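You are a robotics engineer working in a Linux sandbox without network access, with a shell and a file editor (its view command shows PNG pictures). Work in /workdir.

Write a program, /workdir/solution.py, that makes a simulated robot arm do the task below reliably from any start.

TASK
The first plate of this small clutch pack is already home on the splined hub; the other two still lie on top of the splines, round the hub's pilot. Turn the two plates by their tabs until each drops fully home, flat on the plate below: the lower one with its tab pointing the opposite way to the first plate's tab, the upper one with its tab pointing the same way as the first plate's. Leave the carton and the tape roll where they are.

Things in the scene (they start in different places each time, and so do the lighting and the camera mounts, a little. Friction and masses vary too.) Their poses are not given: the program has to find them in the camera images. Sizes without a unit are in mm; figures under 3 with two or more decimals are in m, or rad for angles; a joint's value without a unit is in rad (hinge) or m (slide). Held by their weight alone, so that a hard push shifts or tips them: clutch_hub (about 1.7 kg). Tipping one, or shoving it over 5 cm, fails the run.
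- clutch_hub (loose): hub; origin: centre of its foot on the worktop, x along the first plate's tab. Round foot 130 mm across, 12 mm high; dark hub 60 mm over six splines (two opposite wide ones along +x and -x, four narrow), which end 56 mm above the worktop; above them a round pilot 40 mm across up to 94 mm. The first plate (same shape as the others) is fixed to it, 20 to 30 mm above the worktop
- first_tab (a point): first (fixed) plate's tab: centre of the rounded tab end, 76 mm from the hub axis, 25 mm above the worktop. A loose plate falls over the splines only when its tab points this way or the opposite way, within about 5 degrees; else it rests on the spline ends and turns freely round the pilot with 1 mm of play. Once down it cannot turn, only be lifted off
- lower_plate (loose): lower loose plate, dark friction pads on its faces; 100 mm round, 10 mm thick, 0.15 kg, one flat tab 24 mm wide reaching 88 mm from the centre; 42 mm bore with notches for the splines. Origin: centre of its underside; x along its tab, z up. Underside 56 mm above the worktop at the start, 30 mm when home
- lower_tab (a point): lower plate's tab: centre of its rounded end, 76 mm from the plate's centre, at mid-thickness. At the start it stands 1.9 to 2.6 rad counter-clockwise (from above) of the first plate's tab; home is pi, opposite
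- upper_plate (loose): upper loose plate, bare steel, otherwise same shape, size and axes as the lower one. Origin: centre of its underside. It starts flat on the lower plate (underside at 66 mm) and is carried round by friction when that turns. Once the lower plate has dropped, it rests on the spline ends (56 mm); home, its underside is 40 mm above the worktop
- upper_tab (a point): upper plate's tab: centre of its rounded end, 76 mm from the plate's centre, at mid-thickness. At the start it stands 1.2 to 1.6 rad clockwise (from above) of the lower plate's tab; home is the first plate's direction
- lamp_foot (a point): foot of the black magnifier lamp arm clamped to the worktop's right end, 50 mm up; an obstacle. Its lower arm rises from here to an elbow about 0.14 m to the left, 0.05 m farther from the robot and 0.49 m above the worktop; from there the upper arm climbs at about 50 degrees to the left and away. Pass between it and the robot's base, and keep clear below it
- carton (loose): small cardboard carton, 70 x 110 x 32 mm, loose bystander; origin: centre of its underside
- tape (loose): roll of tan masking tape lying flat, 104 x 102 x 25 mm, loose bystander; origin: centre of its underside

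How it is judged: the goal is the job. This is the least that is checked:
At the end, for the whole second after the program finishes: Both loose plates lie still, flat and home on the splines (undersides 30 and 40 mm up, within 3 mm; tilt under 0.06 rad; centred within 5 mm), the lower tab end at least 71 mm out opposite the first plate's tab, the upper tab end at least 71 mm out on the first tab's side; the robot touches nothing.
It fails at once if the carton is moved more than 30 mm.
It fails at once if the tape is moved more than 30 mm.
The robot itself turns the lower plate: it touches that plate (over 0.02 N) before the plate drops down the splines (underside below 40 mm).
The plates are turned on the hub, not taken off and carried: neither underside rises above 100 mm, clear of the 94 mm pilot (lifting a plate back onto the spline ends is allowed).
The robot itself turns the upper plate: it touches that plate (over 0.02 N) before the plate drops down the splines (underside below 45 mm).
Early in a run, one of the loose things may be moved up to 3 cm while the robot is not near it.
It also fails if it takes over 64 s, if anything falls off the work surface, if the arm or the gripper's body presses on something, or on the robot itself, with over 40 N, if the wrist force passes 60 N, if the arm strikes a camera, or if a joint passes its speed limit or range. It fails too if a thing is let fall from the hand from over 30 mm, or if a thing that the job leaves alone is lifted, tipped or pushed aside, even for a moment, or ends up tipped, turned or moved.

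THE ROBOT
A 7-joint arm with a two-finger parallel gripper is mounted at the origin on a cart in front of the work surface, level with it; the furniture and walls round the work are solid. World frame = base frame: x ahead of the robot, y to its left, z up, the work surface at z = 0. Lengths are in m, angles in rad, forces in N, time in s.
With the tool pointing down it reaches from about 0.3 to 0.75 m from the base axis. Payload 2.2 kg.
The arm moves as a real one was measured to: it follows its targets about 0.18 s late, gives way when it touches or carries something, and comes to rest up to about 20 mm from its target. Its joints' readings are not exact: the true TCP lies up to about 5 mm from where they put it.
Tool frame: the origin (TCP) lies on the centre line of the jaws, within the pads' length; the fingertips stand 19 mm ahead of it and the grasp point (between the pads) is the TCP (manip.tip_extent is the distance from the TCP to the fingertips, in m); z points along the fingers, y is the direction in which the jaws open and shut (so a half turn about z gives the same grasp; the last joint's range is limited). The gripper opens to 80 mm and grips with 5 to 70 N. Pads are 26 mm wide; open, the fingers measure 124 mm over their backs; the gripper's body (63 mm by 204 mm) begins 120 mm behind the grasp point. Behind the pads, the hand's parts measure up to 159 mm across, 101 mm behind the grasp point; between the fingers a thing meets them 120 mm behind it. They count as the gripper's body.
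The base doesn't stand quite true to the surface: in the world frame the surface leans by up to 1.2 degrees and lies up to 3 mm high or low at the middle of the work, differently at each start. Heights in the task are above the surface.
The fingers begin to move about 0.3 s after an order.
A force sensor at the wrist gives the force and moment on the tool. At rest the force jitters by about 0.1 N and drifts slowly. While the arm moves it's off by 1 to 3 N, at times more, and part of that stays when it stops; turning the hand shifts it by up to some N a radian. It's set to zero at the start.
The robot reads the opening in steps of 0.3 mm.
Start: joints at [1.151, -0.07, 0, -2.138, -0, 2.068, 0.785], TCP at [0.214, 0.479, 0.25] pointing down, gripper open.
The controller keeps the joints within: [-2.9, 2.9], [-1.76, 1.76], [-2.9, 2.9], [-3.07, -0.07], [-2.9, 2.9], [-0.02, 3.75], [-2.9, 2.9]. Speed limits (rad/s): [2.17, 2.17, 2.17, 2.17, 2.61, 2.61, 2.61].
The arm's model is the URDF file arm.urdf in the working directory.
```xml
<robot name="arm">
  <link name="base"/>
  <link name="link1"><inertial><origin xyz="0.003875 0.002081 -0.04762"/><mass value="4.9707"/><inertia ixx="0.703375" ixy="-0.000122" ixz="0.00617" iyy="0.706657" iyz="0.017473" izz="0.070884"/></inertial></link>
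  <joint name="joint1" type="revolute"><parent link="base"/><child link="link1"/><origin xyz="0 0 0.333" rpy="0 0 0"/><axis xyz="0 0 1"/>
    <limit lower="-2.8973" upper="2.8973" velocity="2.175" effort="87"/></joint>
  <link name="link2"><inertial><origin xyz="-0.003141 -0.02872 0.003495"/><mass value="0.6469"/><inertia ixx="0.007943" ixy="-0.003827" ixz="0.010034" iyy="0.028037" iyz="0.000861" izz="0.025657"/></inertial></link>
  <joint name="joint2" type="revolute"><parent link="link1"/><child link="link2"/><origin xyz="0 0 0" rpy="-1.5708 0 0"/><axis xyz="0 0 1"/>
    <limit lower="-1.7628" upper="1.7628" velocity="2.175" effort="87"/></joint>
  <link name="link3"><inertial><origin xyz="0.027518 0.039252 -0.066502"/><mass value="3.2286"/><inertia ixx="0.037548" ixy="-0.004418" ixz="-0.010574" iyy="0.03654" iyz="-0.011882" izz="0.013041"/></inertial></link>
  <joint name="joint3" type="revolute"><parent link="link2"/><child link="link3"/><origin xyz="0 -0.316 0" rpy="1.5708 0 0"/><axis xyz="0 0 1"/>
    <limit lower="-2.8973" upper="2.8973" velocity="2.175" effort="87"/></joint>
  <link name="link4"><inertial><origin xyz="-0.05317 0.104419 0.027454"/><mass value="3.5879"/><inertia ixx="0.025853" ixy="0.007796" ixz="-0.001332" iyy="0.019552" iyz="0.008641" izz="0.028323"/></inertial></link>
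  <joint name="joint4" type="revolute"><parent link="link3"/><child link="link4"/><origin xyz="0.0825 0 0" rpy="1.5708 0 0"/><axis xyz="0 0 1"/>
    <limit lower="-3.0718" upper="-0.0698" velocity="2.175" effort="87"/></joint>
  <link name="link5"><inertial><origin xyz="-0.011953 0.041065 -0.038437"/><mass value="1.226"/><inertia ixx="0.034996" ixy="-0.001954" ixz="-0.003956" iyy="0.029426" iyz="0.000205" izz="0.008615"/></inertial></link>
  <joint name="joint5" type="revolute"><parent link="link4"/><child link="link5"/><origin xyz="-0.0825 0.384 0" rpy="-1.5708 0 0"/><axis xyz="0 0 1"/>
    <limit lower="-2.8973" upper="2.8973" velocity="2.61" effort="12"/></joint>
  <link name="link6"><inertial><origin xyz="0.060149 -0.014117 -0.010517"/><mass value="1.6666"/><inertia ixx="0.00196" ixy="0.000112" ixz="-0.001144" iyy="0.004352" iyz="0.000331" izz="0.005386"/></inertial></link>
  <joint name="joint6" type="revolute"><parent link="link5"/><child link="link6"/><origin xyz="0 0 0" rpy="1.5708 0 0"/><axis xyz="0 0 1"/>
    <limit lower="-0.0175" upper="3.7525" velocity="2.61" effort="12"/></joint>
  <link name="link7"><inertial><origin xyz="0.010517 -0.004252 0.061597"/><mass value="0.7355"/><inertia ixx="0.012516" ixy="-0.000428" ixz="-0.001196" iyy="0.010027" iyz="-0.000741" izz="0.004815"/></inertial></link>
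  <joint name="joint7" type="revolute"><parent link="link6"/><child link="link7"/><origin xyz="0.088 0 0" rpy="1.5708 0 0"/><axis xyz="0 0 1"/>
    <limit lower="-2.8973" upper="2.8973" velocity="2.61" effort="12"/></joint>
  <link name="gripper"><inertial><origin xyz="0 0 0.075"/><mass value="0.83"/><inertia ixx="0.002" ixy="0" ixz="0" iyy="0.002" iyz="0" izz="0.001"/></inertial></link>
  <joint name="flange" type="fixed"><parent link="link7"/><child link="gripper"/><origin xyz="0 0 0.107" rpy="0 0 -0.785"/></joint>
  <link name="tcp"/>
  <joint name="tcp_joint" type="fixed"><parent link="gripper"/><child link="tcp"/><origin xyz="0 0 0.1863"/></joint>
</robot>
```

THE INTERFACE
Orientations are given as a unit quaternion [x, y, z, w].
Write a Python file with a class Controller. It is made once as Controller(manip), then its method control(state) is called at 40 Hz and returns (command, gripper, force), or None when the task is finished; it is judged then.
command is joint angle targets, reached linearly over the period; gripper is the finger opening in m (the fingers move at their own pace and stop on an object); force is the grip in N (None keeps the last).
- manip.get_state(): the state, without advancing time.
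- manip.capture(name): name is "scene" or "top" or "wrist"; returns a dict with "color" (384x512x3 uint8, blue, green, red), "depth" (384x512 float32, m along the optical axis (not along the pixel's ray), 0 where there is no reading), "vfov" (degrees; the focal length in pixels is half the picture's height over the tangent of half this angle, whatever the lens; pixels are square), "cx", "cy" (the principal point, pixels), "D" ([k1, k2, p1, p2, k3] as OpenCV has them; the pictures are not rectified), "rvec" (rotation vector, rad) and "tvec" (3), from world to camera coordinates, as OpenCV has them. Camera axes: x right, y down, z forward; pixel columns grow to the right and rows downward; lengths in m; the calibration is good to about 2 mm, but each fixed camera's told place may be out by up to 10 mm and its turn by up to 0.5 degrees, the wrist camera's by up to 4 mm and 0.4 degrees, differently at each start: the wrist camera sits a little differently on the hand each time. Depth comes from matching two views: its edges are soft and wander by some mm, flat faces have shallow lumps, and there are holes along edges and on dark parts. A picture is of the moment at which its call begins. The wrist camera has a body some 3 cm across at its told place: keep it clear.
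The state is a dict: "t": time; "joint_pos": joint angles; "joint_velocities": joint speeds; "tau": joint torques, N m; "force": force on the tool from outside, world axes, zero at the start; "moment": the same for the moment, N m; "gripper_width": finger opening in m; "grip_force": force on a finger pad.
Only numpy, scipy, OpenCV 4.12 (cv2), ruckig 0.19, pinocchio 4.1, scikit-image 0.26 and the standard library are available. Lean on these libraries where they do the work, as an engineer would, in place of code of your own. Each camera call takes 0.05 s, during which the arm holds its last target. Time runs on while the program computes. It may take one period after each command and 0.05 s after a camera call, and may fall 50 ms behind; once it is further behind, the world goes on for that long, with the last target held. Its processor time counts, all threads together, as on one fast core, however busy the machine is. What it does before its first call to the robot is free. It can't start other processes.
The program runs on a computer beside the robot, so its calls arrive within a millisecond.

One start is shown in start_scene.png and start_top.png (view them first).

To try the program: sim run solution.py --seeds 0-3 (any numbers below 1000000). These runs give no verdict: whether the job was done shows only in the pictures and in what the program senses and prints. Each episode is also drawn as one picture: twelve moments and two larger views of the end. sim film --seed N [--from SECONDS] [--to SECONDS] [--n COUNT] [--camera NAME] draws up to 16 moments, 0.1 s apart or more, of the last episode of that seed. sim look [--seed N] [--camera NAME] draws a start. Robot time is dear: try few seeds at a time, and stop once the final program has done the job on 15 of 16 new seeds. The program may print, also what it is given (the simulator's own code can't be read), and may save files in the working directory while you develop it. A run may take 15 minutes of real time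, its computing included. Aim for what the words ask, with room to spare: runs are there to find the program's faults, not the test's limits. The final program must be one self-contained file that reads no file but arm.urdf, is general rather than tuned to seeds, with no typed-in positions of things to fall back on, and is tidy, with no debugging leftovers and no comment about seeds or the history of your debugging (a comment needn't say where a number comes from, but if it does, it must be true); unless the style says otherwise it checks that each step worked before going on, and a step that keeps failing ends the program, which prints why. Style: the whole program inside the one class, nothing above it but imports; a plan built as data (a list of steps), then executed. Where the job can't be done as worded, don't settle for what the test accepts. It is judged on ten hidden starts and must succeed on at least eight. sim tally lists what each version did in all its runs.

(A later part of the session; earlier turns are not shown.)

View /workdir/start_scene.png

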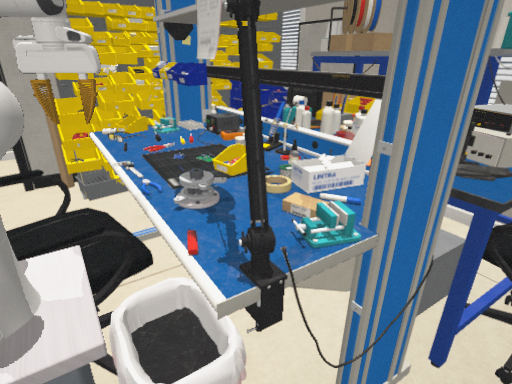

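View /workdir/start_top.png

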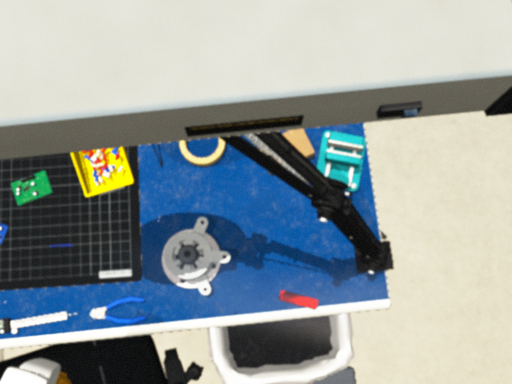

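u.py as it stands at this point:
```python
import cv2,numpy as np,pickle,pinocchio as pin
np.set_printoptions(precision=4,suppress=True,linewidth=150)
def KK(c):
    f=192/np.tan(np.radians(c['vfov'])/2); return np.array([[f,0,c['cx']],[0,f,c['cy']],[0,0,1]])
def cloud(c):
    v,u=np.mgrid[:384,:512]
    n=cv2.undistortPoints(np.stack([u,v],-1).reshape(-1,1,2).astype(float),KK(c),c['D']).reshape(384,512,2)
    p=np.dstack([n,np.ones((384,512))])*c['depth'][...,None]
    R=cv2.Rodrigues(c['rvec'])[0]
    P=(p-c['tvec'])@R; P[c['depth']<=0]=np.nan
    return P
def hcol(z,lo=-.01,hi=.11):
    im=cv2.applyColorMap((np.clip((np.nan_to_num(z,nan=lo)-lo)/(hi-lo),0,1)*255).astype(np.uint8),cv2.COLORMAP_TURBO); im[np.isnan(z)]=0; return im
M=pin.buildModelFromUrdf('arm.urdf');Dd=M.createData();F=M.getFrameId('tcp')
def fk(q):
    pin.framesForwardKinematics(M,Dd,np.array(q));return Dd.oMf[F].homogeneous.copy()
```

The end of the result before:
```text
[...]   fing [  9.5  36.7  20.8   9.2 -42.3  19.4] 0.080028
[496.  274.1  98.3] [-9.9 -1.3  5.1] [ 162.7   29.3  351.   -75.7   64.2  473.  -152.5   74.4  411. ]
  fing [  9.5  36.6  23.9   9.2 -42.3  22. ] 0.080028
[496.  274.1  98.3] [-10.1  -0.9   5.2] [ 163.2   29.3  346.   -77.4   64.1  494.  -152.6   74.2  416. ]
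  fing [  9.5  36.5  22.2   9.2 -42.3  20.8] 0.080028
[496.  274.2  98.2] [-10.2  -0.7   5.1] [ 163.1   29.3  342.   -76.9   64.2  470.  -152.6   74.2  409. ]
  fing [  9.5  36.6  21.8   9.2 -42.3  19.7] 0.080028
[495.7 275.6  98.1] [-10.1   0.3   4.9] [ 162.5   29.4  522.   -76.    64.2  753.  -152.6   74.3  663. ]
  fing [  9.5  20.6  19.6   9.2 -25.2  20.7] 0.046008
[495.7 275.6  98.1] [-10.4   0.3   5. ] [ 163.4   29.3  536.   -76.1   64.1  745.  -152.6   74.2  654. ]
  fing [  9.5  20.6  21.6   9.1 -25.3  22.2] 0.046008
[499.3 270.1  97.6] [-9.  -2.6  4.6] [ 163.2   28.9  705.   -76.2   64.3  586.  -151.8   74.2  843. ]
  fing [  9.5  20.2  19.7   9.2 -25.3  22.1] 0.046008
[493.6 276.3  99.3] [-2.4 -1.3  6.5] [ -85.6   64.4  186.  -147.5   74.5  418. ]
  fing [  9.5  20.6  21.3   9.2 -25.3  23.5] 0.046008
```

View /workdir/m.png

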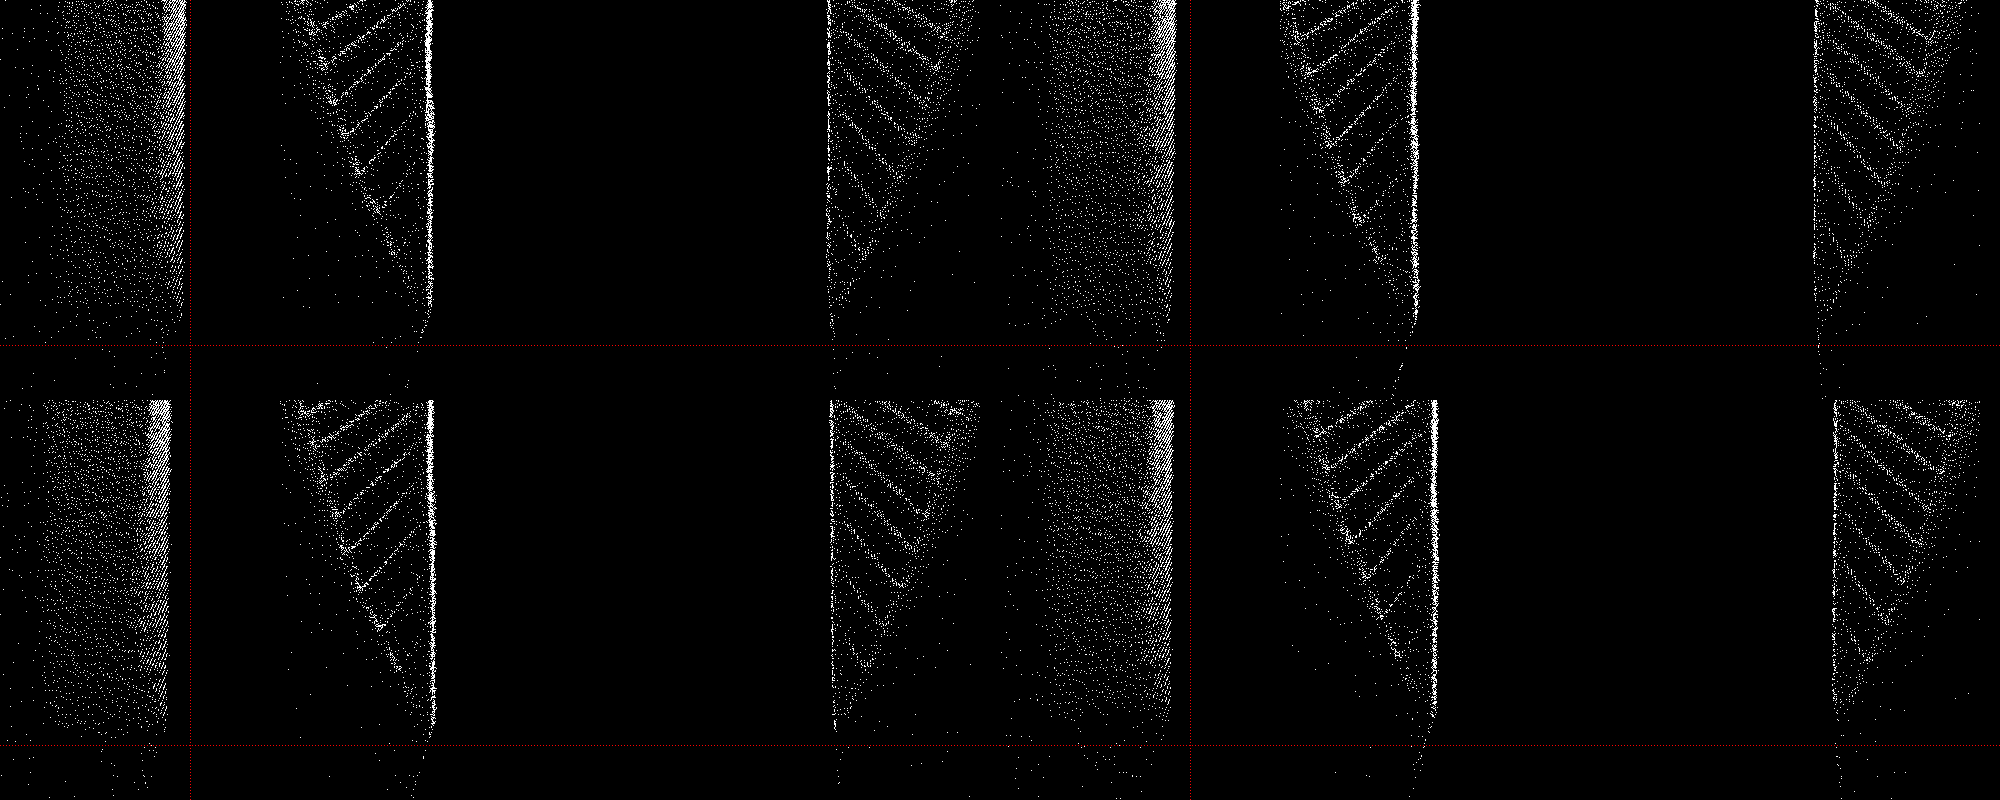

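```bash
cd /workdir; cat > solution.py <<'E'
import collections
import types

import cv2
import numpy as np
import pinocchio as pin
import ruckig
from scipy import optimize


class Controller:
    """Turns the two loose plates of a clutch pack until they drop home on the splines.

    The half-open jaws straddle a tab like a fork and one pad pushes it round the hub.
    The tab is never gripped, so the plate is free to fall once it meets the splines.
    A pose is [x, y, z, yaw] of the TCP with the fingers pointing down.
    """

    class StepFailed(Exception):
        """A step did not do its job; the message says why."""

    PERIOD = 0.025
    TIME_LIMIT = 64.0

    # The pack (m). Heights are those of top faces, above the worktop.
    PILOT_TOP = 0.094
    PILOT_RADIUS = 0.020
    PLATE_RADIUS = 0.050
    TAB_WIDTH = 0.024
    TAB_RING = (0.066, 0.085)       # radii between which only tabs stand above the foot
    FIRST_TOP = 0.030
    RESTING_TOP = 0.066             # a plate lying on the spline ends
    HOME_TOP = {"lower": 0.040, "upper": 0.050}
    HOME_ANGLE = {"lower": np.pi, "upper": 0.0}
    HOME_TOLERANCE = 0.003

    # The hand's work.
    FORK_OPENING = 0.050
    FORK_RADIUS = 0.073             # hub axis to the middle of the pads
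    FORK_DEPTH = 0.010              # fingertips below the top of the tab
    HOVER_HEIGHT = 0.110            # fingertips, clear of the pilot
    SURVEY_HEIGHT = 0.150           # fingertips
    CAMERA_OFFSET = 0.075           # wrist camera ahead of the TCP along the tool's x
    CREEP_ANGLE = 0.16              # the tab is turned slowly this far either side of home
    TURN_RATE = 0.6
    CREEP_RATE = 0.12
    BLOCKED_FORCE = 4.0
    COLLISION_FORCE = 8.0

    # Joint servo: the arm lags its targets and its joints stick.
    LAG_TICKS = 7
    STICTION = np.array([0.016, 0.016, 0.016, 0.020, 0.0, 0.024, 0.019])
    GAIN_P = 0.8
    GAIN_I = 2.0
    MAX_TRIM = 0.05
    WRIST_RANGE = 2.75

    def __init__(self, manip):
        self.manip = manip
        self.model = pin.buildModelFromUrdf("arm.urdf")
        self.data = self.model.createData()
        self.tcp = self.model.getFrameId("tcp")
        self.rays = {}
        self.state = manip.get_state()
        joints = np.array(self.state["joint_pos"])
        self.reference = collections.deque([joints], maxlen=self.LAG_TICKS + 1)
        self.trim = np.zeros(7)
        self.pose = self.pose_of(joints)
        self.centre = None          # hub axis on the worktop
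        self.pack = None            # result of the latest survey
        self.first_angle = None
        self.program = self.execute(self.make_plan())

    def control(self, state):
        self.state = state
        return next(self.program, None)

    # ------------------------------------------------------------------ plan

    def make_plan(self):
        """Each step: name, action, its arguments, tries allowed, seconds that a try needs."""
        return [
            ("find the hub", self.find_hub, (), 3, 1.0),
            ("measure the pack", self.survey, (), 3, 5.0),
            ("seat the lower plate", self.seat, ("lower",), 3, 14.0),
            ("seat the upper plate", self.seat, ("upper",), 3, 14.0),
            ("check the pack", self.check_pack, (), 2, 1.0),
        ]

    def execute(self, plan):
        for name, action, arguments, tries, seconds in plan:
            for attempt in range(1, tries + 1):
                if self.state["t"] + seconds > self.TIME_LIMIT - 1.5:
                    print(f"Stopped: no time left to {name}.")
                    return
                try:
                    yield from action(*arguments)
                except self.StepFailed as reason:
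                    print(f"{self.state['t']:.1f} s: {name}, try {attempt} failed: {reason}")
                    yield from self.rise()
                else:
                    print(f"{self.state['t']:.1f} s: {name}: done")
                    break
            else:
                print(f"Stopped: could not {name} in {tries} tries.")
                return
        print("Both plates are home.")

    # ----------------------------------------------------------------- steps

    def find_hub(self):
        yield from self.hold(0.1)
        self.centre = self.locate_hub(self.cloud("top"))

    def survey(self):
        """Put the wrist camera over the hub and measure the pack."""
        self.pack = None
        for _ in range(3):
            bearing = np.arctan2(self.centre[1], self.centre[0])
            aim = self.centre
            yield from self.move(np.r_[aim[:2] - self.CAMERA_OFFSET * self.unit(bearing),
                                       self.tcp_height(self.SURVEY_HEIGHT), bearing])
            yield from self.hold(0.35)
            points = self.cloud("wrist")
            self.centre = self.locate_pilot(points, aim)
            if np.linalg.norm((self.centre - aim)[:2]) < 0.018:
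                self.pack = self.measure_pack(points)
                return
        raise self.StepFailed("the hub does not stay under the wrist camera")

    def seat(self, plate):
        """Turn one plate through its home direction, then look whether it fell."""
        if self.pack is None:
            yield from self.survey()
        if not self.is_home(plate):
            pack, self.pack = self.pack, None
            yield from self.turn(plate, pack)
            yield from self.survey()
        self.require_home(plate)

    def check_pack(self):
        yield from self.survey()
        for plate in self.HOME_TOP:
            self.require_home(plate)

    def turn(self, plate, pack):
        tab = pack.tabs[plate]
        travel = -self.angle_from_home(plate, pack)
        sense = 1.0 if travel >= 0 else -1.0
        creep_from = sense * max(abs(travel) - self.CREEP_ANGLE, 0.0)
        creep_to = travel + sense * self.CREEP_ANGLE
        start_yaw = self.fork_yaw(tab.angle, creep_to)
        lead = sense * (self.FORK_OPENING - self.TAB_WIDTH) / 2
        depth = tab.top - self.FORK_DEPTH

        def fork(turned, shift, height):
            """Pose with the jaws parallel to the tab and shifted sideways from it."""
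            angle = tab.angle + turned
            arm = self.FORK_RADIUS * self.unit(angle) + shift * self.unit(angle + np.pi / 2)
            return np.r_[self.centre[:2] + arm, self.tcp_height(height) + pack.slope @ arm,
                         start_yaw + turned]

        def sweep(start, end, rate, limit):
            return self.follow(lambda u: fork(start + u * (end - start), lead, depth),
                               abs(end - start) / rate, limit)

        yield from self.move(fork(0, 0, self.HOVER_HEIGHT))
        yield from self.hold(0.3)
        self.require_tab_in_place(tab, pack)
        if (yield from self.move(fork(0, 0, depth), 0.06, self.BLOCKED_FORCE + 1.0)):
            raise self.StepFailed("the fingers met something on the way down")
        yield from self.move(fork(0, lead, depth), 0.04)
        blocked = yield from sweep(0, creep_from, self.TURN_RATE, self.COLLISION_FORCE)
        if not blocked:
            yield from self.hold(0.2)
            yield from sweep(creep_from, creep_to, self.CREEP_RATE, self.BLOCKED_FORCE)
        # Take the pad off the tab before lifting, so that it cannot drag the plate up.
        yield from self.move(fork(self.pose[3] - start_yaw, 0, depth), 0.05)
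        yield from self.hold(0.15)
        yield from self.rise()

    def rise(self):
        if self.centre is not None and self.pose[2] < self.tcp_height(self.HOVER_HEIGHT):
            yield from self.move(np.r_[self.pose[:2], self.tcp_height(self.HOVER_HEIGHT), self.pose[3]])

    def fork_yaw(self, angle, travel):
        """The yaw along the tab, nearest to the present one, that leaves the wrist room to turn."""
        middle = np.arctan2(self.centre[1], self.centre[0]) + np.pi / 4
        room = self.WRIST_RANGE - self.FORK_RADIUS / np.linalg.norm(self.centre[:2])
        options = [yaw for yaw in angle + np.pi * np.arange(-3, 4)
                   if max(abs(yaw - middle), abs(yaw + travel - middle)) < room]
        if not options:
            raise self.StepFailed("the wrist cannot turn that far")
        return min(options, key=lambda yaw: abs(yaw + travel / 2 - self.pose[3]))

    def tcp_height(self, fingertip_height):
        return self.centre[2] + fingertip_height + self.manip.tip_extent

    # ---------------------------------------------------------------- checks

    def angle_from_home(self, plate, pack):
        return self.wrap(pack.tabs[plate].angle - self.first_angle - self.HOME_ANGLE[plate])

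    def is_home(self, plate):
        return (abs(self.pack.tabs[plate].top - self.HOME_TOP[plate]) < self.HOME_TOLERANCE
                and abs(self.angle_from_home(plate, self.pack)) < 0.2)

    def require_home(self, plate):
        if not self.is_home(plate):
            raise self.StepFailed(
                f"the {plate} tab is {1000 * (self.pack.tabs[plate].top - self.HOME_TOP[plate]):.0f} mm "
                f"above home and {np.degrees(self.angle_from_home(plate, self.pack)):.0f} degrees from it")

    def require_tab_in_place(self, tab, pack):
        """Look between the fingers for the tab's end before going down on it."""
        points = self.cloud("wrist") - self.centre
        points = points[abs(points[:, 2] - points[:, :2] @ pack.slope - tab.top) < 0.005]
        along, across = points[:, :2] @ self.unit(tab.angle), points[:, :2] @ self.unit(tab.angle + np.pi / 2)
        seen = (along > self.TAB_RING[0]) & (along < 0.12) & (abs(across) < 0.035)
        if seen.sum() < 60:
            raise self.StepFailed("there is no tab under the fingers")
        if abs(np.median(across[seen])) > 0.009 or abs(np.percentile(along[seen], 95) - 0.085) > 0.009:
            raise self.StepFailed("the tab is not where it was measured")

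    # ------------------------------------------------------------ perception

    def cloud(self, camera):
        """World points seen by a camera."""
        picture = self.manip.capture(camera)
        rows, columns = picture["depth"].shape
        if camera not in self.rays:
            focal = rows / 2 / np.tan(np.radians(picture["vfov"]) / 2)
            matrix = np.array([[focal, 0, picture["cx"]], [0, focal, picture["cy"]], [0, 0, 1]])
            pixels = np.indices((rows, columns), dtype=float)[::-1].reshape(2, -1).T
            flat = cv2.undistortPoints(pixels[:, None].copy(), matrix, np.asarray(picture["D"], float))
            self.rays[camera] = np.c_[flat[:, 0], np.ones(len(flat))]
        depth = picture["depth"].ravel()
        rotation = cv2.Rodrigues(np.asarray(picture["rvec"], float))[0]
        points = (self.rays[camera] * depth[:, None] - np.ravel(picture["tvec"])) @ rotation
        return points[(depth > 0) & (points[:, 2] > -0.03) & (points[:, 2] < 0.125)]

    def locate_hub(self, points):
        """Find a plate-sized raised disc with clear worktop round it, within the arm's reach."""
        cell, reach = 0.005, 0.8
        edges = np.arange(-reach, reach + cell / 2, cell)

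        def occupied(low, high):
            chosen = points[(points[:, 2] > low) & (points[:, 2] < high)]
            return (np.histogram2d(chosen[:, 0], chosen[:, 1], (edges, edges))[0] > 0).astype(np.float32)

        def share(grid, inner, outer):
            radius = cell * np.hypot(*np.mgrid[-24:25, -24:25])
            kernel = ((radius >= inner) & (radius <= outer)).astype(np.float32)
            return cv2.filter2D(grid, -1, kernel / kernel.sum())

        raised, level = occupied(0.05, 0.115), occupied(-0.03, 0.025)
        score = share(raised, 0, self.PLATE_RADIUS) - share(raised, 0.06, 0.11) + share(level, 0.07, 0.11) / 2
        middles = edges[:-1] + cell / 2
        distance = np.hypot(middles[:, None], middles[None])
        score[(distance < 0.3) | (distance > 0.75)] = 0
        row, column = np.unravel_index(score.argmax(), score.shape)
        if score[row, column] < 0.8:
            raise self.StepFailed("the top camera shows no clutch pack")
        return np.array([middles[row], middles[column], 0.0])

    def locate_pilot(self, points, guess):
        """The hub's axis at worktop level, from the pilot's top face."""
        near = points[np.linalg.norm(points[:, :2] - guess[:2], axis=1) < 0.07]
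        if len(near) < 500 or near[:, 2].max() < 0.08:
            raise self.StepFailed("the wrist camera shows no hub")
        face = near[abs(near[:, 2] - np.percentile(near[:, 2], 97)) < 0.004]
        face = face[np.linalg.norm(face[:, :2] - np.median(face[:, :2], axis=0), axis=1) < 1.3 * self.PILOT_RADIUS]
        if len(face) < 300:
            raise self.StepFailed("the wrist camera shows no pilot")
        return np.r_[face[:, :2].mean(axis=0), np.median(face[:, 2]) - self.PILOT_TOP]

    def measure_pack(self, points):
        """The worktop's slope, and each loose tab's direction and height."""
        points = points - self.centre
        radius = np.linalg.norm(points[:, :2], axis=1)
        worktop = points[(radius > 0.095) & (radius < 0.17) & (abs(points[:, 2]) < 0.012)][::20]
        if len(worktop) < 50:
            raise self.StepFailed("no worktop is seen round the hub")
        slope = optimize.least_squares(lambda p: worktop[:, :2] @ p[:2] + p[2] - worktop[:, 2],
                                       np.zeros(3), loss="cauchy", f_scale=0.001).x[:2]
        ring = points[(radius > self.TAB_RING[0]) & (radius < self.TAB_RING[1])]
        tabs = self.find_tabs(np.arctan2(ring[:, 1], ring[:, 0]), ring[:, 2] - ring[:, :2] @ slope)
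        fixed = [tab for tab in tabs if abs(tab.top - self.FIRST_TOP) < 0.005]
        loose = sorted((tab for tab in tabs if tab.top >= self.FIRST_TOP + 0.005), key=lambda tab: tab.top)
        # The upper tab hides the first one when it is over it; the last reading then stands.
        if fixed and all(abs(self.wrap(tab.angle - fixed[0].angle)) > 0.25 for tab in loose):
            self.first_angle = fixed[0].angle
        if self.first_angle is None or len(loose) != 2:
            raise self.StepFailed(f"{len(fixed)} fixed and {len(loose)} loose tabs are seen")
        return types.SimpleNamespace(slope=slope, tabs=dict(zip(("lower", "upper"), loose)))

    def find_tabs(self, angles, heights):
        """Pick flat, tab-wide patches out of the ring's points, the fullest first."""
        tabs = []
        keep = heights > self.FIRST_TOP - 0.006
        angles, heights = angles[keep], heights[keep]
        while len(tabs) < 3 and len(angles):
            counts, angle_edges, height_edges = np.histogram2d(
                angles, heights, (36, 25), ((-np.pi, np.pi), (0.0, 0.1)))
            row, column = np.unravel_index(counts.argmax(), counts.shape)
            angle, top = angle_edges[row:row + 2].mean(), height_edges[column:column + 2].mean()
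            for _ in range(3):
                patch = (abs(self.wrap(angles - angle)) < 0.25) & (abs(heights - top) < 0.004)
                if patch.sum() < 20:
                    return tabs
                angle += self.wrap(angles[patch] - angle).mean()
                top = np.median(heights[patch])
            if patch.sum() < 150:
                break
            tabs.append(types.SimpleNamespace(angle=self.wrap(angle), top=top))
            angles, heights = angles[~patch], heights[~patch]
        return tabs

    # ---------------------------------------------------------------- motion

    def move(self, goal, speed=0.3, force_limit=np.inf):
        """Go in a straight line; returns whether the force limit cut the move short."""
        start = self.pose
        seconds = max(np.linalg.norm((goal - start)[:3]) / speed, abs(goal[3] - start[3]) / 1.4)
        return self.follow(lambda u: start + u * (goal - start), seconds, force_limit)

    def follow(self, path, seconds, force_limit):
        """Run along path(0..1) from rest to rest, at a top speed that would cover it in `seconds`."""
        if seconds < 1e-3:
            return False
        request, profile = ruckig.InputParameter(1), ruckig.Trajectory(1)
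        request.current_position, request.target_position = [0.0], [seconds]
        request.max_velocity, request.max_acceleration, request.max_jerk = [1.0], [3.0], [20.0]
        ruckig.Ruckig(1).calculate(request, profile)
        resting_force = np.array(self.state["force"])
        recent = collections.deque(maxlen=3)
        for tick in range(1, int(np.ceil(profile.duration / self.PERIOD)) + 1):
            yield self.servo(path(profile.at_time(min(tick * self.PERIOD, profile.duration))[0][0] / seconds))
            recent.append(np.linalg.norm(self.state["force"] - resting_force))
            if len(recent) == recent.maxlen and min(recent) > force_limit:
                return True
        return False

    def hold(self, seconds):
        for _ in range(round(seconds / self.PERIOD)):
            yield self.servo(self.pose)

    def servo(self, pose):
        """One command: the pose's joints, plus stiction feed-forward and feedback on the lagged error."""
        joints = self.joints_for(pose, self.reference[-1])
        speed = (joints - self.reference[-1]) / self.PERIOD
        self.reference.append(joints)
        self.pose = pose
        error = self.reference[0] - self.state["joint_pos"]
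        self.trim = np.clip(self.trim + self.GAIN_I * self.PERIOD * np.clip(error, -0.01, 0.01),
                            -self.MAX_TRIM, self.MAX_TRIM)
        command = joints + self.STICTION * np.tanh(speed / 0.01) + self.GAIN_P * error + self.trim
        return command, self.FORK_OPENING, None

    def pose_of(self, joints):
        pin.framesForwardKinematics(self.model, self.data, joints)
        frame = self.data.oMf[self.tcp]
        return np.r_[frame.translation, np.arctan2(frame.rotation[1, 0], frame.rotation[0, 0])]

    def joints_for(self, pose, joints):
        """Newton steps from nearby joints; joint 3 stays put, which keeps the elbow upright."""
        rotation = pin.rpy.rpyToMatrix(np.pi, 0.0, pose[3])
        joints, free = joints.copy(), [0, 1, 3, 4, 5, 6]
        for _ in range(3):
            jacobian = pin.computeFrameJacobian(self.model, self.data, joints, self.tcp, pin.LOCAL_WORLD_ALIGNED)
            pin.framesForwardKinematics(self.model, self.data, joints)
            frame = self.data.oMf[self.tcp]
            error = np.r_[pose[:3] - frame.translation, pin.log3(rotation @ frame.rotation.T)]
            joints[free] += np.linalg.solve(jacobian[:, free], error)
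        return joints

    @staticmethod
    def unit(angle):
        return np.array([np.cos(angle), np.sin(angle)])

    @staticmethod
    def wrap(angle):
        return (angle + np.pi) % (2 * np.pi) - np.pi
E
cat > dbg_tail.py <<'E'

import pickle, os
Base = Controller
class Controller(Base):
    def __init__(s, manip):
        s.log=[]; s.pics=[]; s.marks=[]
        class W:
            tip_extent=manip.tip_extent
            def get_state(_): return manip.get_state()
            def capture(_,n):
                c=manip.capture(n); s.pics.append((s.state,n,c)); return c
        super().__init__(W())
    def control(s, st):
        r=super().control(st)
        s.log.append((st,s.reference[0],s.pose,None if r is None else r[0]))
        if r is None:
            n='data/run_%d.pkl'%(s.c0[0]*1e3*1000+s.c0[1]*1e3+.5); pickle.dump((s.log,s.pics,s.marks),open(n,'wb')); print(n)
        return r
    def locate_hub(s,p):
        s.c0=super().locate_hub(p); return s.c0
    def measure_pack(s,p):
        k=super().measure_pack(p)
        print('   t=%.1f c'%s.state['t'],(s.centre*1e3).round(1),'first %.1f'%np.degrees(s.first_angle),{n:(round(float(np.degrees(s.wrap(t.angle-s.first_angle))),1),round(float(t.top*1e3),1)) for n,t in k.tabs.items()})
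        return k
    def follow(s,path,seconds,lim):
        t0=s.state['t'];f0=s.state['force'];n=len(s.log)
        r=yield from super().follow(path,seconds,lim)
        s.marks.append((t0,s.state['t'],lim,r,s.centre))
        if lim<99 and len(s.log)>n:
            e=np.array([s.pose_of(np.array(l[0]['joint_pos']))[:3]-s.pose_of(l[1])[:3] for l in s.log[n:]])*1e3
            print('     %.1f-%.1f lim %.0f hit %s peakF %.1f err xy %.1f z %.1f..%.1f'%(t0,s.state['t'],lim,r,max(np.linalg.norm(l[0]['force']-f0) for l in s.log[n:]),np.hypot(e[:,0],e[:,1]).max(),e[:,2].min(),e[:,2].max()))
        return r
E
cat solution.py dbg_tail.py > dbg.py; sim run dbg.py --seeds 0-1
```

```text
seed 0: ran (28.55 s)
  peaks (forces smoothed over 0.04 s; joint_speed as a share of its limit): {'wrist_N': 2.39, 'joint_speed': 0.62}
  printed:
    0.1 s: find the hub: done
       t=2.2 c [505.2 215.7   7.9] first -174.3 {'lower': (138.5, 65.4), 'upper': (46.5, 76.2)}
    2.2 s: measure the pack: done
         3.8-5.3 lim 5 hit False peakF 1.4 err xy 7.0 z -6.3..0.1
         6.1-7.6 lim 8 hit False peakF 2.3 err xy 4.5 z -0.7..2.8
         7.8-10.9 lim 4 hit False peakF 1.5 err xy 3.8 z -0.1..1.6
       t=13.9 c [505.1 215.6   7.9] first -174.5 {'lower': (-179.3, 39.3), 'upper': (86.4, 66.2)}
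    13.9 s: seat the lower plate: done
         15.6-17.1 lim 5 hit False peakF 1.5 err xy 7.9 z -7.3..-0.4
         17.9-20.6 lim 8 hit False peakF 4.0 err xy 3.8 z -1.0..1.5
         20.9-24.0 lim 4 hit False peakF 1.1 err xy 2.3 z -0.5..1.5
       t=26.8 c [505.2 215.5   8. ] first -174.5 {'lower': (-178.5, 39.2), 'upper': (3.8, 50.1)}
    26.8 s: seat the upper plate: done
       t=27.2 c [505.2 215.4   7.9] first -174.5 {'lower': (-178.2, 39.4), 'upper': (3.7, 50.1)}
    27.2 s: check the pack: done
    Both plates are home.
    data/run_512718.pkl
seed 1: ran (29.77 s)
  peaks (forces smoothed over 0.04 s; joint_speed as a share of its limit): {'wrist_N': 2.49, 'joint_speed': 0.63}
  printed:
    0.1 s: find the hub: done
       t=2.1 c [495.8 274.5   4.4] first 162.1 {'lower': (123.8, 64.9), 'upper': (45.2, 74.9)}
    2.1 s: measure the pack: done
         4.2-5.7 lim 5 hit False peakF 1.7 err xy 6.5 z -5.8..-0.3
         6.5-8.4 lim 8 hit False peakF 3.9 err xy 5.2 z -0.2..2.0
         8.6-11.8 lim 4 hit False peakF 1.5 err xy 3.9 z -0.9..1.0
       t=14.7 c [496.1 274.    4.2] first 161.9 {'lower': (-176.9, 39.3), 'upper': (97.6, 66.8)}
    14.7 s: seat the lower plate: done
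         16.2-17.6 lim 5 hit False peakF 1.6 err xy 8.1 z -6.8..-0.1
         18.4-21.5 lim 8 hit False peakF 4.0 err xy 2.9 z -1.1..1.2
         21.7-24.9 lim 4 hit False peakF 2.1 err xy 2.3 z -0.5..1.1
       t=28.0 c [495.9 274.2   4.3] first 161.9 {'lower': (-177.5, 39.3), 'upper': (-0.5, 49.9)}
    28.0 s: seat the upper plate: done
       t=28.4 c [496.  274.2   4.2] first 161.9 {'lower': (-177.5, 39.3), 'upper': (-0.7, 50.0)}
    28.4 s: check the pack: done
    Both plates are home.
    data/run_487788.pkl
seed 0 drawn, picture: /workdir/pics/film_8_0.png
seed 1 drawn, picture: /workdir/pics/film_8_1.png
2 run
```

View /workdir/pics/film_8_0.png

```bash
cd /workdir; sim film --seed 0 --from 4 --to 12 --n 16 --camera wrist; cat > a.py <<'E'
from u import *
import sys
log,pics,marks=pickle.load(open(sys.argv[1],'rb'))
for i in range(0,len(log),5):
    s,q,p,c=log[i];T=fk(s['joint_pos']);Tr=fk(q)
    if float(sys.argv[2])<s['t']<float(sys.argv[3]):print(round(s['t'],2),(T[:3,3]*1e3).round(0),((T[:3,3]-Tr[:3,3])*1e3).round(1),((s['joint_pos']-q)*1e3).round(0),s['force'].round(1))
E
python a.py data/run_512718.pkl 2 12
```

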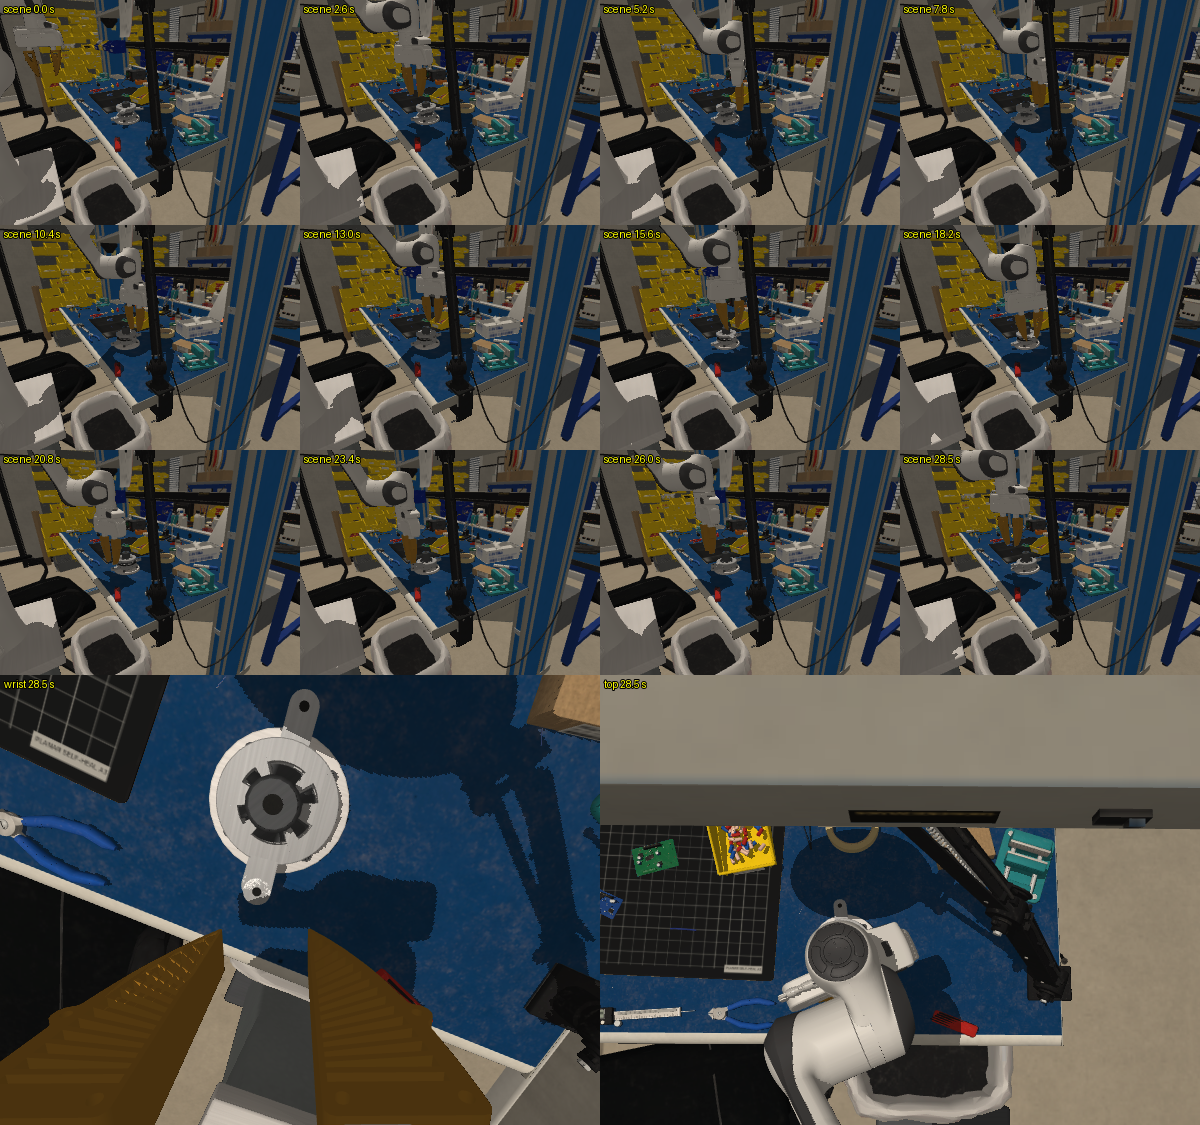

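```text
picture: /workdir/pics/part_0_0.png
2.05 [443. 184. 162.] [-0.6 -4.  -7.1] [-7. 11. -0. -7.  0. 10. -3.] [ 2.3 -1.2 -1.2]
2.17 [442. 192. 164.] [-1.6  3.3 -4.6] [ 1.  8.  6. -4.  0. 10. -3.] [ 0.1  0.2 -0.2]
2.35 [444. 192. 169.] [ 0.4  4.1 -0.5] [ 3.  1.  4. -2.  0. 10. -2.] [ 1.1 -0.7 -0.2]
2.48 [445. 190. 169.] [ 1.7  1.8 -0.1] [ 1.  1.  1. -1.  0. 10.  7.] [ 0.3  0.  -0.6]
2.6 [450. 186. 171.] [ 4.5 -1.7  2.8] [-8. -4.  1. -0.  0. 10. 12.] [ 0.7 -1.7 -0.1]
2.73 [456. 185. 173.] [ 2.1 -2.2  6.5] [ -7. -20.   1.  -9.   0.   7.  -3.] [ 1.5 -0.3 -1. ]
2.85 [465. 185. 170.] [-4.5 -0.1  7.7] [  2. -34.   1. -23.   0.   4. -11.] [ 1.  -2.   1.4]
2.98 [482. 182. 162.] [-8.4 -0.2  5.3] [  4. -34.   1. -29.   0.   2. -14.] [ 1.7 -1.4  0.7]
3.1 [503. 176. 151.] [-8.2 -3.6  0.2] [ -3. -21.   1. -25.   0.  -1. -14.] [ 2.8 -0.   0.4]
3.23 [526. 172. 144.] [-5.  -4.8 -1.8] [ -7. -10.   1. -18.   0.   2. -16.] [ 1.8 -4.4 -0. ]
3.35 [546. 172. 139.] [-3.9 -3.  -1.2] [ -4.  -7.   1. -12.   0.  -1. -14.] [ 1.5 -4.3  0.1]
3.48 [558. 172. 136.] [-2.1 -1.  -1.5] [-2.  0.  1. -2.  0. -4. -1.] [ 1.9 -2.2 -0.8]
3.6 [566. 174. 134.] [ 1.4  0.9 -2.5] [-0. 10.  1.  9.  0. -2.  7.] [ 2.  -2.4 -1. ]
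3.73 [566. 175. 134.] [ 1.4  2.5 -2.4] [ 2. 11.  1. 10.  0. -2.  5.] [ 1.  -2.6 -0.1]
3.9 [566. 176. 134.] [ 1.3  2.9 -2.3] [ 3. 11.  1. 10.  0. -2.  5.] [ 1.4 -2.7 -0.4]
4.03 [566. 176. 134.] [ 1.3  2.9 -2.1] [ 3. 11.  1. 10.  0. -2.  5.] [ 1.3 -2.6 -0.1]
4.15 [564. 175. 133.] [-0.8  2.3 -3.7] [ 3. 10.  1.  6.  0. -3.  5.] [ 1.9 -2.9  0.1]
4.28 [558. 174. 127.] [-6.1  0.6 -6.3] [ 3.  7.  1. -4.  0. -8.  5.] [ 1.4 -3.   0.2]
4.4 [558. 174. 124.] [-6.2  0.6 -4.3] [  3.   3.   1.  -4.   0. -10.   5.] [ 0.6 -2.3  0. ]
4.53 [561. 174. 120.] [-3.4  1.4 -0.8] [ 3. -1.  1. -1.  0. -9.  5.] [ 1.9 -1.9  0.2]
4.65 [561. 174. 113.] [-3.1  1.3 -1. ] [ 3.  0.  1. -0.  0. -8.  5.] [ 2.  -2.6 -0.2]
4.78 [561. 174. 103.] [-3.4  0.8 -3.1] [ 3.  3. -0. -2.  0. -5.  5.] [ 0.8 -3.4 -0.1]
4.9 [562. 174.  95.] [-2.8  0.7 -3.5] [ 3.  5. -0. -1.  0. -3.  5.] [ 1.8 -3.   0. ]
5.03 [563. 174.  89.] [-1.8  0.9 -1.8] [ 3.  3. -0.  1.  0. -4.  5.] [ 1.7 -2.7 -0.4]
5.15 [564. 174.  85.] [-0.7  1.  -0.5] [ 2.  2. -0.  2.  0. -4.  5.] [ 0.2 -3.  -1. ]
5.28 [566. 174.  83.] [1.2 1.4 0.4] [ 2.  2. -0.  3.  0.  1.  5.] [ 1.6 -3.  -0.7]
5.4 [567. 175.  84.] [2.2 1.7 1.9] [ 2.  0. -0.  5.  0.  0.  5.] [ 1.  -2.2 -0.7]
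5.53 [568. 175.  85.] [3.7 2.2 3.2] [ 2.  0. -0.  8.  0.  1.  5.] [ 1.7 -3.1  0.5]
5.65 [567. 177.  85.] [1.7 2.9 2.9] [ 4. -2. -0.  4.  0.  0.  4.] [ 1.  -2.7  0.4]
5.78 [566. 180.  84.] [-1.4  3.1  2.2] [ 6. -7. -0. -6.  0.  2.  1.] [ 1.2 -2.9  0.1]
5.9 [567. 182.  84.] [-2.1  1.8  2. ] [  4. -10.  -0. -10.   0.   4.  -3.] [ 1.3 -3.3  0.4]
6.03 [571. 183.  84.] [-0.2  0.6  2.2] [ 1. -7. -0. -5.  0.  3. -4.] [ 1.4 -2.3  0.5]
6.15 [575. 184.  85.] [2.7 0.6 2.7] [-0. -3. -0.  2.  0.  4. -5.] [ 1.9 -2.1  0.2]
6.28 [575. 183.  85.] [ 3.  -0.1  2.7] [-1. -3. -0.  1.  0.  5. -5.] [ 1.7 -3.   0.1]
6.4 [574. 184.  84.] [1.5 0.7 2. ] [ 0. -3.  0.  1.  0.  2. -3.] [ 1.4 -3.  -0.3]
6.53 [570. 188.  82.] [-2.5  2.7 -0.1] [ 5. -2.  0. -3.  0. -2.  3.] [ 0.4 -3.4 -0.4]
6.65 [571. 192.  81.] [-3.1  2.6 -0.6] [ 5. -3.  0. -6.  0.  0.  9.] [ 1.3 -2.9 -0.1]
6.78 [574. 194.  82.] [-2.3 -0.3  0.1] [ 0. -4.  0. -6.  0. -1.  9.] [ 0.6 -3.2 -0.5]
6.9 [576. 198.  83.] [-1.2 -1.2  0.6] [-1. -4.  0. -4.  0. -2.  6.] [ 0.3 -2.9  1.6]
7.03 [578. 205.  82.] [-1.   0.4  0.3] [ 1. -2.  0. -2.  0. -0.  6.] [ 1.5 -3.3  0.7]
7.15 [579. 212.  83.] [-0.4  1.5  0.4] [ 2. -1.  0. -0.  0.  0.  6.] [ 1.9 -1.6  1.7]
7.28 [579. 217.  83.] [-0.3  0.7  0.4] [ 1. -1.  0.  0.  0. -1.  5.] [ 0.9 -2.7 -0.1]
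7.4 [579. 221.  83.] [0.1 0.2 0.4] [-0. -1.  0. -0.  0.  0.  4.] [ 0.7 -1.9  1.2]
7.53 [580. 225.  84.] [0.8 1.2 1.2] [ 1. -1.  0.  1.  0.  2. -0.] [ 1.4 -1.1 -0.6]
7.65 [580. 224.  84.] [ 1.5 -0.1  1.5] [-1. -2. -0.  1.  0.  2.  1.] [ 1.2 -1.5 -0.1]
7.78 [581. 222.  84.] [ 2.4 -2.5  1.5] [-5. -2. -0.  1.  0.  2.  1.] [ 1.6 -1.6 -0.1]
7.9 [581. 221.  84.] [ 2.5 -2.8  1.5] [-6. -2. -0.  1.  0.  2.  1.] [ 1.6 -1.2  0.1]
8.03 [581. 222.  84.] [ 2.3 -2.4  1.5] [-5. -2. -0.  1.  0.  2. -6.] [ 1.7 -1.8 -0.5]
8.15 [580. 225.  84.] [1.2 0.3 1.5] [-0. -2. -0.  0.  0.  2. -9.] [ 1.2 -2.3 -0.1]
8.28 [579. 228.  84.] [0.4 2.8 1.6] [ 4. -2. -0.  0.  0.  2. -3.] [ 2.4 -2.1 -0.3]
8.4 [579. 229.  84.] [0.5 2.2 1.3] [ 3. -2. -0.  0.  0.  3. -2.] [ 1.7 -2.4  0.5]
8.53 [579. 228.  83.] [0.5 1.1 0.9] [ 1. -2. -0. -1.  0.  3. -3.] [ 1.3 -1.6  0.2]
8.65 [579. 229.  83.] [0.5 0.4 0.8] [ 0. -2. -0. -2.  0.  4. -3.] [ 1.4 -3.  -0.2]
8.78 [578. 230.  83.] [0.3 0.5 0.7] [ 1. -2. -0. -2.  0.  4. -2.] [ 2.7 -2.2 -0.1]
8.9 [578. 232.  83.] [0.4 0.8 0.5] [ 1. -2. -0. -2.  0.  4. -2.] [ 1.6 -2.1 -0.4]
9.03 [578. 233.  83.] [0.3 1.4 0.3] [ 2. -1. -0. -2.  0.  5. -1.] [ 1.4 -1.6  0.5]
9.15 [578. 234.  83.] [0.2 1.5 0.2] [ 2. -1. -0. -2.  0.  5. -0.] [ 1.8 -1.3  0.1]
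9.28 [577. 235.  83.] [0.3 1.  0.3] [ 1. -1. -0. -2.  0.  5. -1.] [ 1.5 -1.3  0.4]
9.4 [577. 235.  83.] [0.4 0.4 0.3] [ 0. -2. -0. -3.  0.  5. -1.] [ 1.2 -1.4  0.4]
9.53 [577. 237.  83.] [0.2 0.4 0.2] [ 1. -2. -0. -3.  0.  5. -1.] [ 1.6 -1.2 -0.3]
9.65 [576. 238.  83.] [-0.1  0.7  0.1] [ 1. -2. -0. -3.  0.  5. -0.] [ 1.9 -1.8  0.2]
9.78 [576. 239.  83.] [-0.2  0.7  0.1] [ 1. -2. -0. -3.  0.  4. -0.] [ 1.4 -1.2  0. ]
9.9 [575. 240.  83.] [-0.1  0.3  0. ] [ 1. -2. -0. -3.  0.  4. -0.] [ 1.  -1.  -0.1]
10.03 [575. 240.  83.] [-0.2 -0.   0. ] [ 0. -2. -0. -3.  0.  4. -1.] [ 1.3 -0.6 -0.8]
10.15 [574. 241.  82.] [-0.3  0.  -0. ] [ 0. -2. -0. -3.  0.  3. -0.] [ 1.6 -0.5 -0.4]
10.28 [574. 243.  82.] [-0.5  0.2 -0.1] [ 1. -2. -0. -3.  0.  3.  0.] [ 1.  -1.5  0.1]
10.4 [573. 244.  82.] [-0.5  0.1 -0.1] [ 1. -2. -0. -3.  0.  3. -0.] [ 1.1 -0.7  0.2]
10.53 [573. 244.  82.] [-0.5 -0.1 -0.1] [ 0. -2. -0. -3.  0.  3. -0.] [ 1.4 -1.2  0.1]
10.65 [573. 245.  82.] [-0.5 -0.3 -0.1] [-0. -2. -0. -3.  0.  3. -0.] [ 1.7 -1.4  0.4]
10.78 [572. 246.  82.] [-0.3 -0.7 -0.1] [-1. -2. -0. -3.  0.  2.  0.] [ 1.  -1.1  0.2]
10.9 [573. 246.  82.] [ 0.1 -1.2 -0.1] [-2. -1. -0. -3.  0.  2.  1.] [ 1.5 -0.9  0.1]
11.03 [573. 245.  83.] [ 0.6 -1.8 -0. ] [-3. -1. -0. -2.  0.  2.  3.] [ 1.4 -1.1  0.2]
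11.15 [574. 244.  82.] [ 1.3 -3.4 -0.1] [-6. -1. -0. -2.  0.  1.  3.] [ 0.7 -0.4 -0.4]
11.28 [576. 239.  82.] [ 2.9 -7.  -0.2] [-12.  -0.  -0.  -1.   0.   1.  -1.] [ 0.8 -1.   0.4]
11.4 [577. 236.  82.] [ 3.5 -7.4 -0.1] [-13.   1.  -0.   1.   0.   1.  -3.] [ 1.4 -1.4 -0.1]
11.53 [577. 235.  82.] [ 2.6 -3.8 -0.1] [-7.  2. -0.  3.  0. -0.  1.] [ 1.3 -0.8 -0.2]
11.65 [578. 234.  82.] [ 2.1 -1.6 -0.1] [-4.  3. -0.  5.  0. -1.  3.] [ 1.5 -0.7  0.5]
11.78 [578. 233.  82.] [ 2.1 -1.4 -0.1] [-3.  4. -0.  6.  0. -2.  3.] [ 1.5 -1.1  0.2]
11.9 [577. 234.  82.] [ 1.6 -0.2 -0.1] [-1.  4.  0.  6.  0. -2.  3.] [ 1.8 -1.1 -0.2]
```

View /workdir/pics/part_0_0.png

```bash
cd /workdir; cat > idf.py <<'E'
from u import *
from scipy.optimize import least_squares
# joint model: mass matrix from the URDF, spring, damper, Coulomb friction, delay
log,pics,marks=pickle.load(open('data/run_512718.pkl','rb'))
log2,_,_=pickle.load(open('data/run_487788.pkl','rb'))
def arr(log):
    log=log[:-1];t=np.array([l[0]['t'] for l in log]);tt=np.arange(t[0],t[-1],.025)
    f=lambda X:np.array([np.interp(tt,t,x) for x in np.array(X).T]).T
    return f([l[0]['joint_pos'] for l in log]),f([l[3] for l in log]),f([l[1] for l in log])
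J=[0,1,3,5,6]
def step(q,v,u,p):
    a,b,f,c=p[:4]
    for _ in range(5):
        v=(v+.005/a*(u+c-q));v=np.sign(v)*np.maximum(abs(v)-.005/a*f,0)/(1+.005*b/a);q=q+.005*v
    return q,v
def sim(q0,C,p):
    q=q0*np.ones_like(p[0]);v=0*q;o=[];d=p[4];k=np.floor(d).astype(int);fr=d-k;jj=np.arange(C.shape[1])
    for i in range(len(C)):
        o.append(q);u=C[np.maximum(i-k,0),jj]*(1-fr)+C[np.maximum(i-k-1,0),jj]*fr;q,v=step(q,v,u,p)
    return np.array(o)
D=[arr(log),arr(log2)]
def res(x): return np.concatenate([(sim(Q[0,J],C[:,J],x.reshape(5,5))-Q[:,J]).ravel() for Q,C,_ in D])
x0=np.array([[.012]*5,[.12]*5,[.018]*5,[0,.02,0,.01,0],[2.2]*5]);lo=np.array([[5e-4]*5,[.01]*5,[0]*5,[-.05]*5,[0]*5])
r=least_squares(res,x0.ravel(),bounds=(lo.ravel(),10),x_scale=np.repeat([.01,.1,.01,.01,1],5),diff_step=1e-3,max_nfev=25);p=r.x.reshape(5,5);print(p,r.fun.reshape(-1,5).std(0));np.save('p.npy',p)
def closed(R,kp,ki,fs,v0,ka,lag=7):
    q=R[0].copy();v=0*q;C=[];E=[];tr=0*q;d=p[4];k=np.floor(d).astype(int);fr=d-k;jj=np.arange(5);C=np.zeros_like(R);sp=np.diff(R,axis=0,prepend=R[:1])*40;ac=np.diff(sp,axis=0,prepend=sp[:1])*40
    for i in range(len(R)):
        e=R[max(i-lag,0)]-q;tr=tr+ki*.025*np.clip(e,-.01,.01);C[i]=R[i]+fs*p[2]*np.tanh(sp[i]/v0)+kp*e+tr;E.append(e)
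        q,v=step(q,v,C[np.maximum(i-k,0),jj]*(1-fr)+C[np.maximum(i-k-1,0),jj]*fr,p)
    E=np.array(E)[120:];return np.sqrt((E**2).mean(0))*1e3
import itertools
out=[]
for a in itertools.product((0,.3,.8),(1,2),(.7,.85,1),(.01,.03),(0,),(7,8)):
    e=closed(D[0][2][:,J],*a);out.append((e@[.5,.5,.45,.3,.03],a,e))
for o in sorted(out,key=lambda o:o[0])[:12]:print(o)
print(closed(D[0][2][:,J],.8,2,1,.01,0))
E
time python idf.py
```

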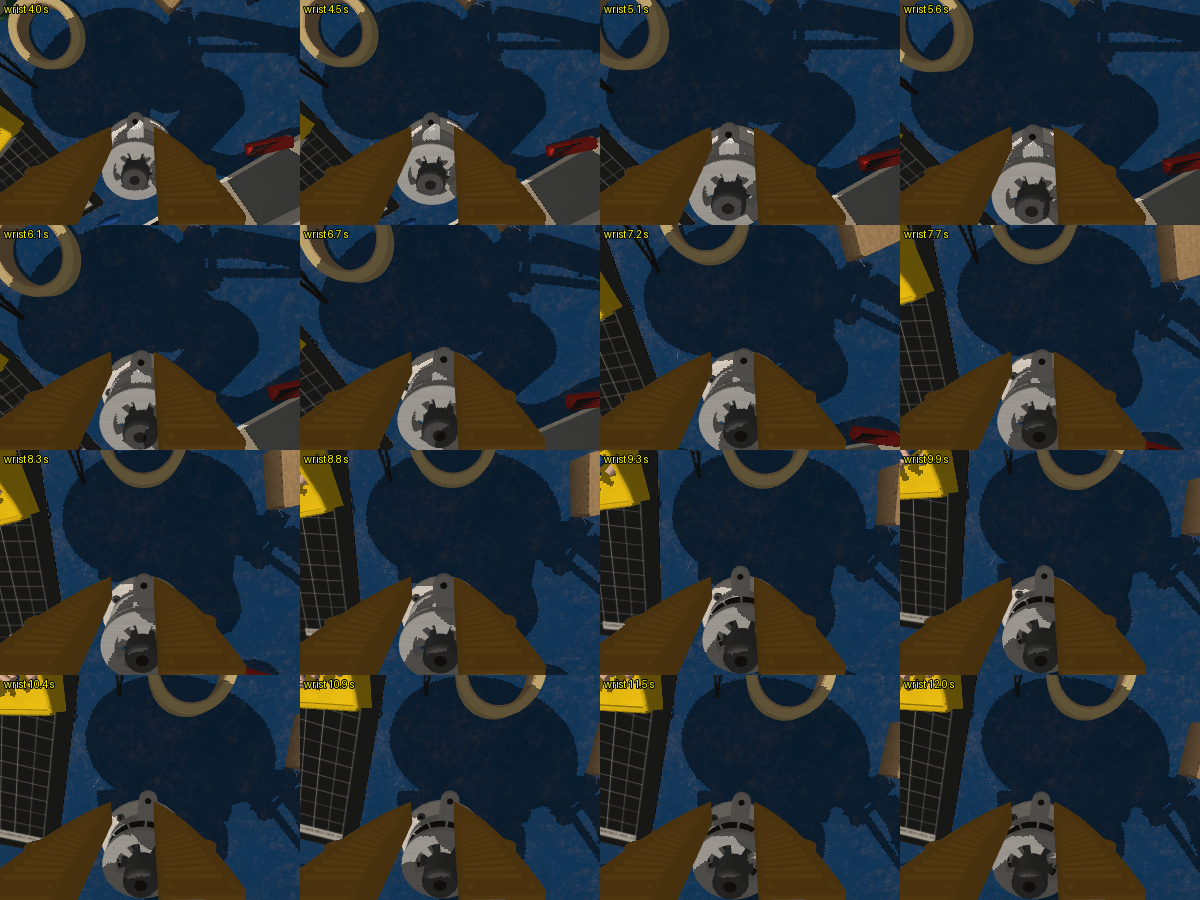

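```text
[[ 0.0061  0.0186  0.0139  0.0178  0.0031]
 [ 0.1     0.1724  0.1835  0.1459  0.1228]
 [ 0.0048  0.017   0.0199  0.0241  0.0198]
 [ 0.0003  0.0162  0.0023  0.0081 -0.0056]
 [ 3.5539  2.5916  2.9992  1.3877  2.8245]] [0.0016 0.0062 0.0077 0.0054 0.0027]
(np.float64(9.290875641095697), (0.8, 2, 1, 0.01, 0, 8), array([0.8885, 7.9264, 7.9801, 3.8451, 4.6278]))
(np.float64(9.456164065368222), (0.8, 1, 1, 0.01, 0, 8), array([0.8006, 7.8422, 8.1762, 4.3392, 5.1243]))
(np.float64(10.103468186519601), (0.8, 2, 0.85, 0.01, 0, 8), array([1.0338, 8.3063, 8.7131, 4.5566, 4.8518]))
(np.float64(10.351226431278342), (0.8, 1, 0.85, 0.01, 0, 8), array([1.0052, 8.2917, 8.93  , 5.0665, 5.4768]))
(np.float64(10.468359053790618), (0.8, 2, 1, 0.03, 0, 8), array([1.483 , 7.8798, 8.9032, 5.3789, 5.5611]))
(np.float64(10.756366140756207), (0.8, 1, 1, 0.03, 0, 8), array([1.5899, 7.9925, 9.1284, 5.5824, 6.087 ]))
(np.float64(10.945837844284483), (0.8, 2, 0.7, 0.01, 0, 8), array([1.1626, 8.714 , 9.5081, 5.2454, 5.1751]))
(np.float64(10.966636117960519), (0.8, 2, 0.85, 0.03, 0, 8), array([1.4934, 8.2573, 9.4554, 5.5637, 5.576 ]))
(np.float64(11.105443694603446), (0.3, 2, 1, 0.01, 0, 8), array([1.3105, 9.1209, 9.702 , 4.4967, 5.8278]))
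(np.float64(11.398140393075558), (0.8, 1, 0.7, 0.01, 0, 8), array([1.2171, 8.7832, 9.8164, 6.0007, 6.0123]))
(np.float64(11.448860176834037), (0.8, 1, 0.85, 0.03, 0, 8), array([1.6354, 8.4365, 9.8184, 6.0148, 6.3392]))
(np.float64(11.553225439196757), (0.3, 1, 1, 0.01, 0, 8), array([ 1.0425,  9.2162, 10.2952,  5.3095,  6.607 ]))
[ 1.1981 10.2767 10.0689  4.2585  6.2727]

real	0m39.113s
user	0m50.915s
sys	0m0.096s
```

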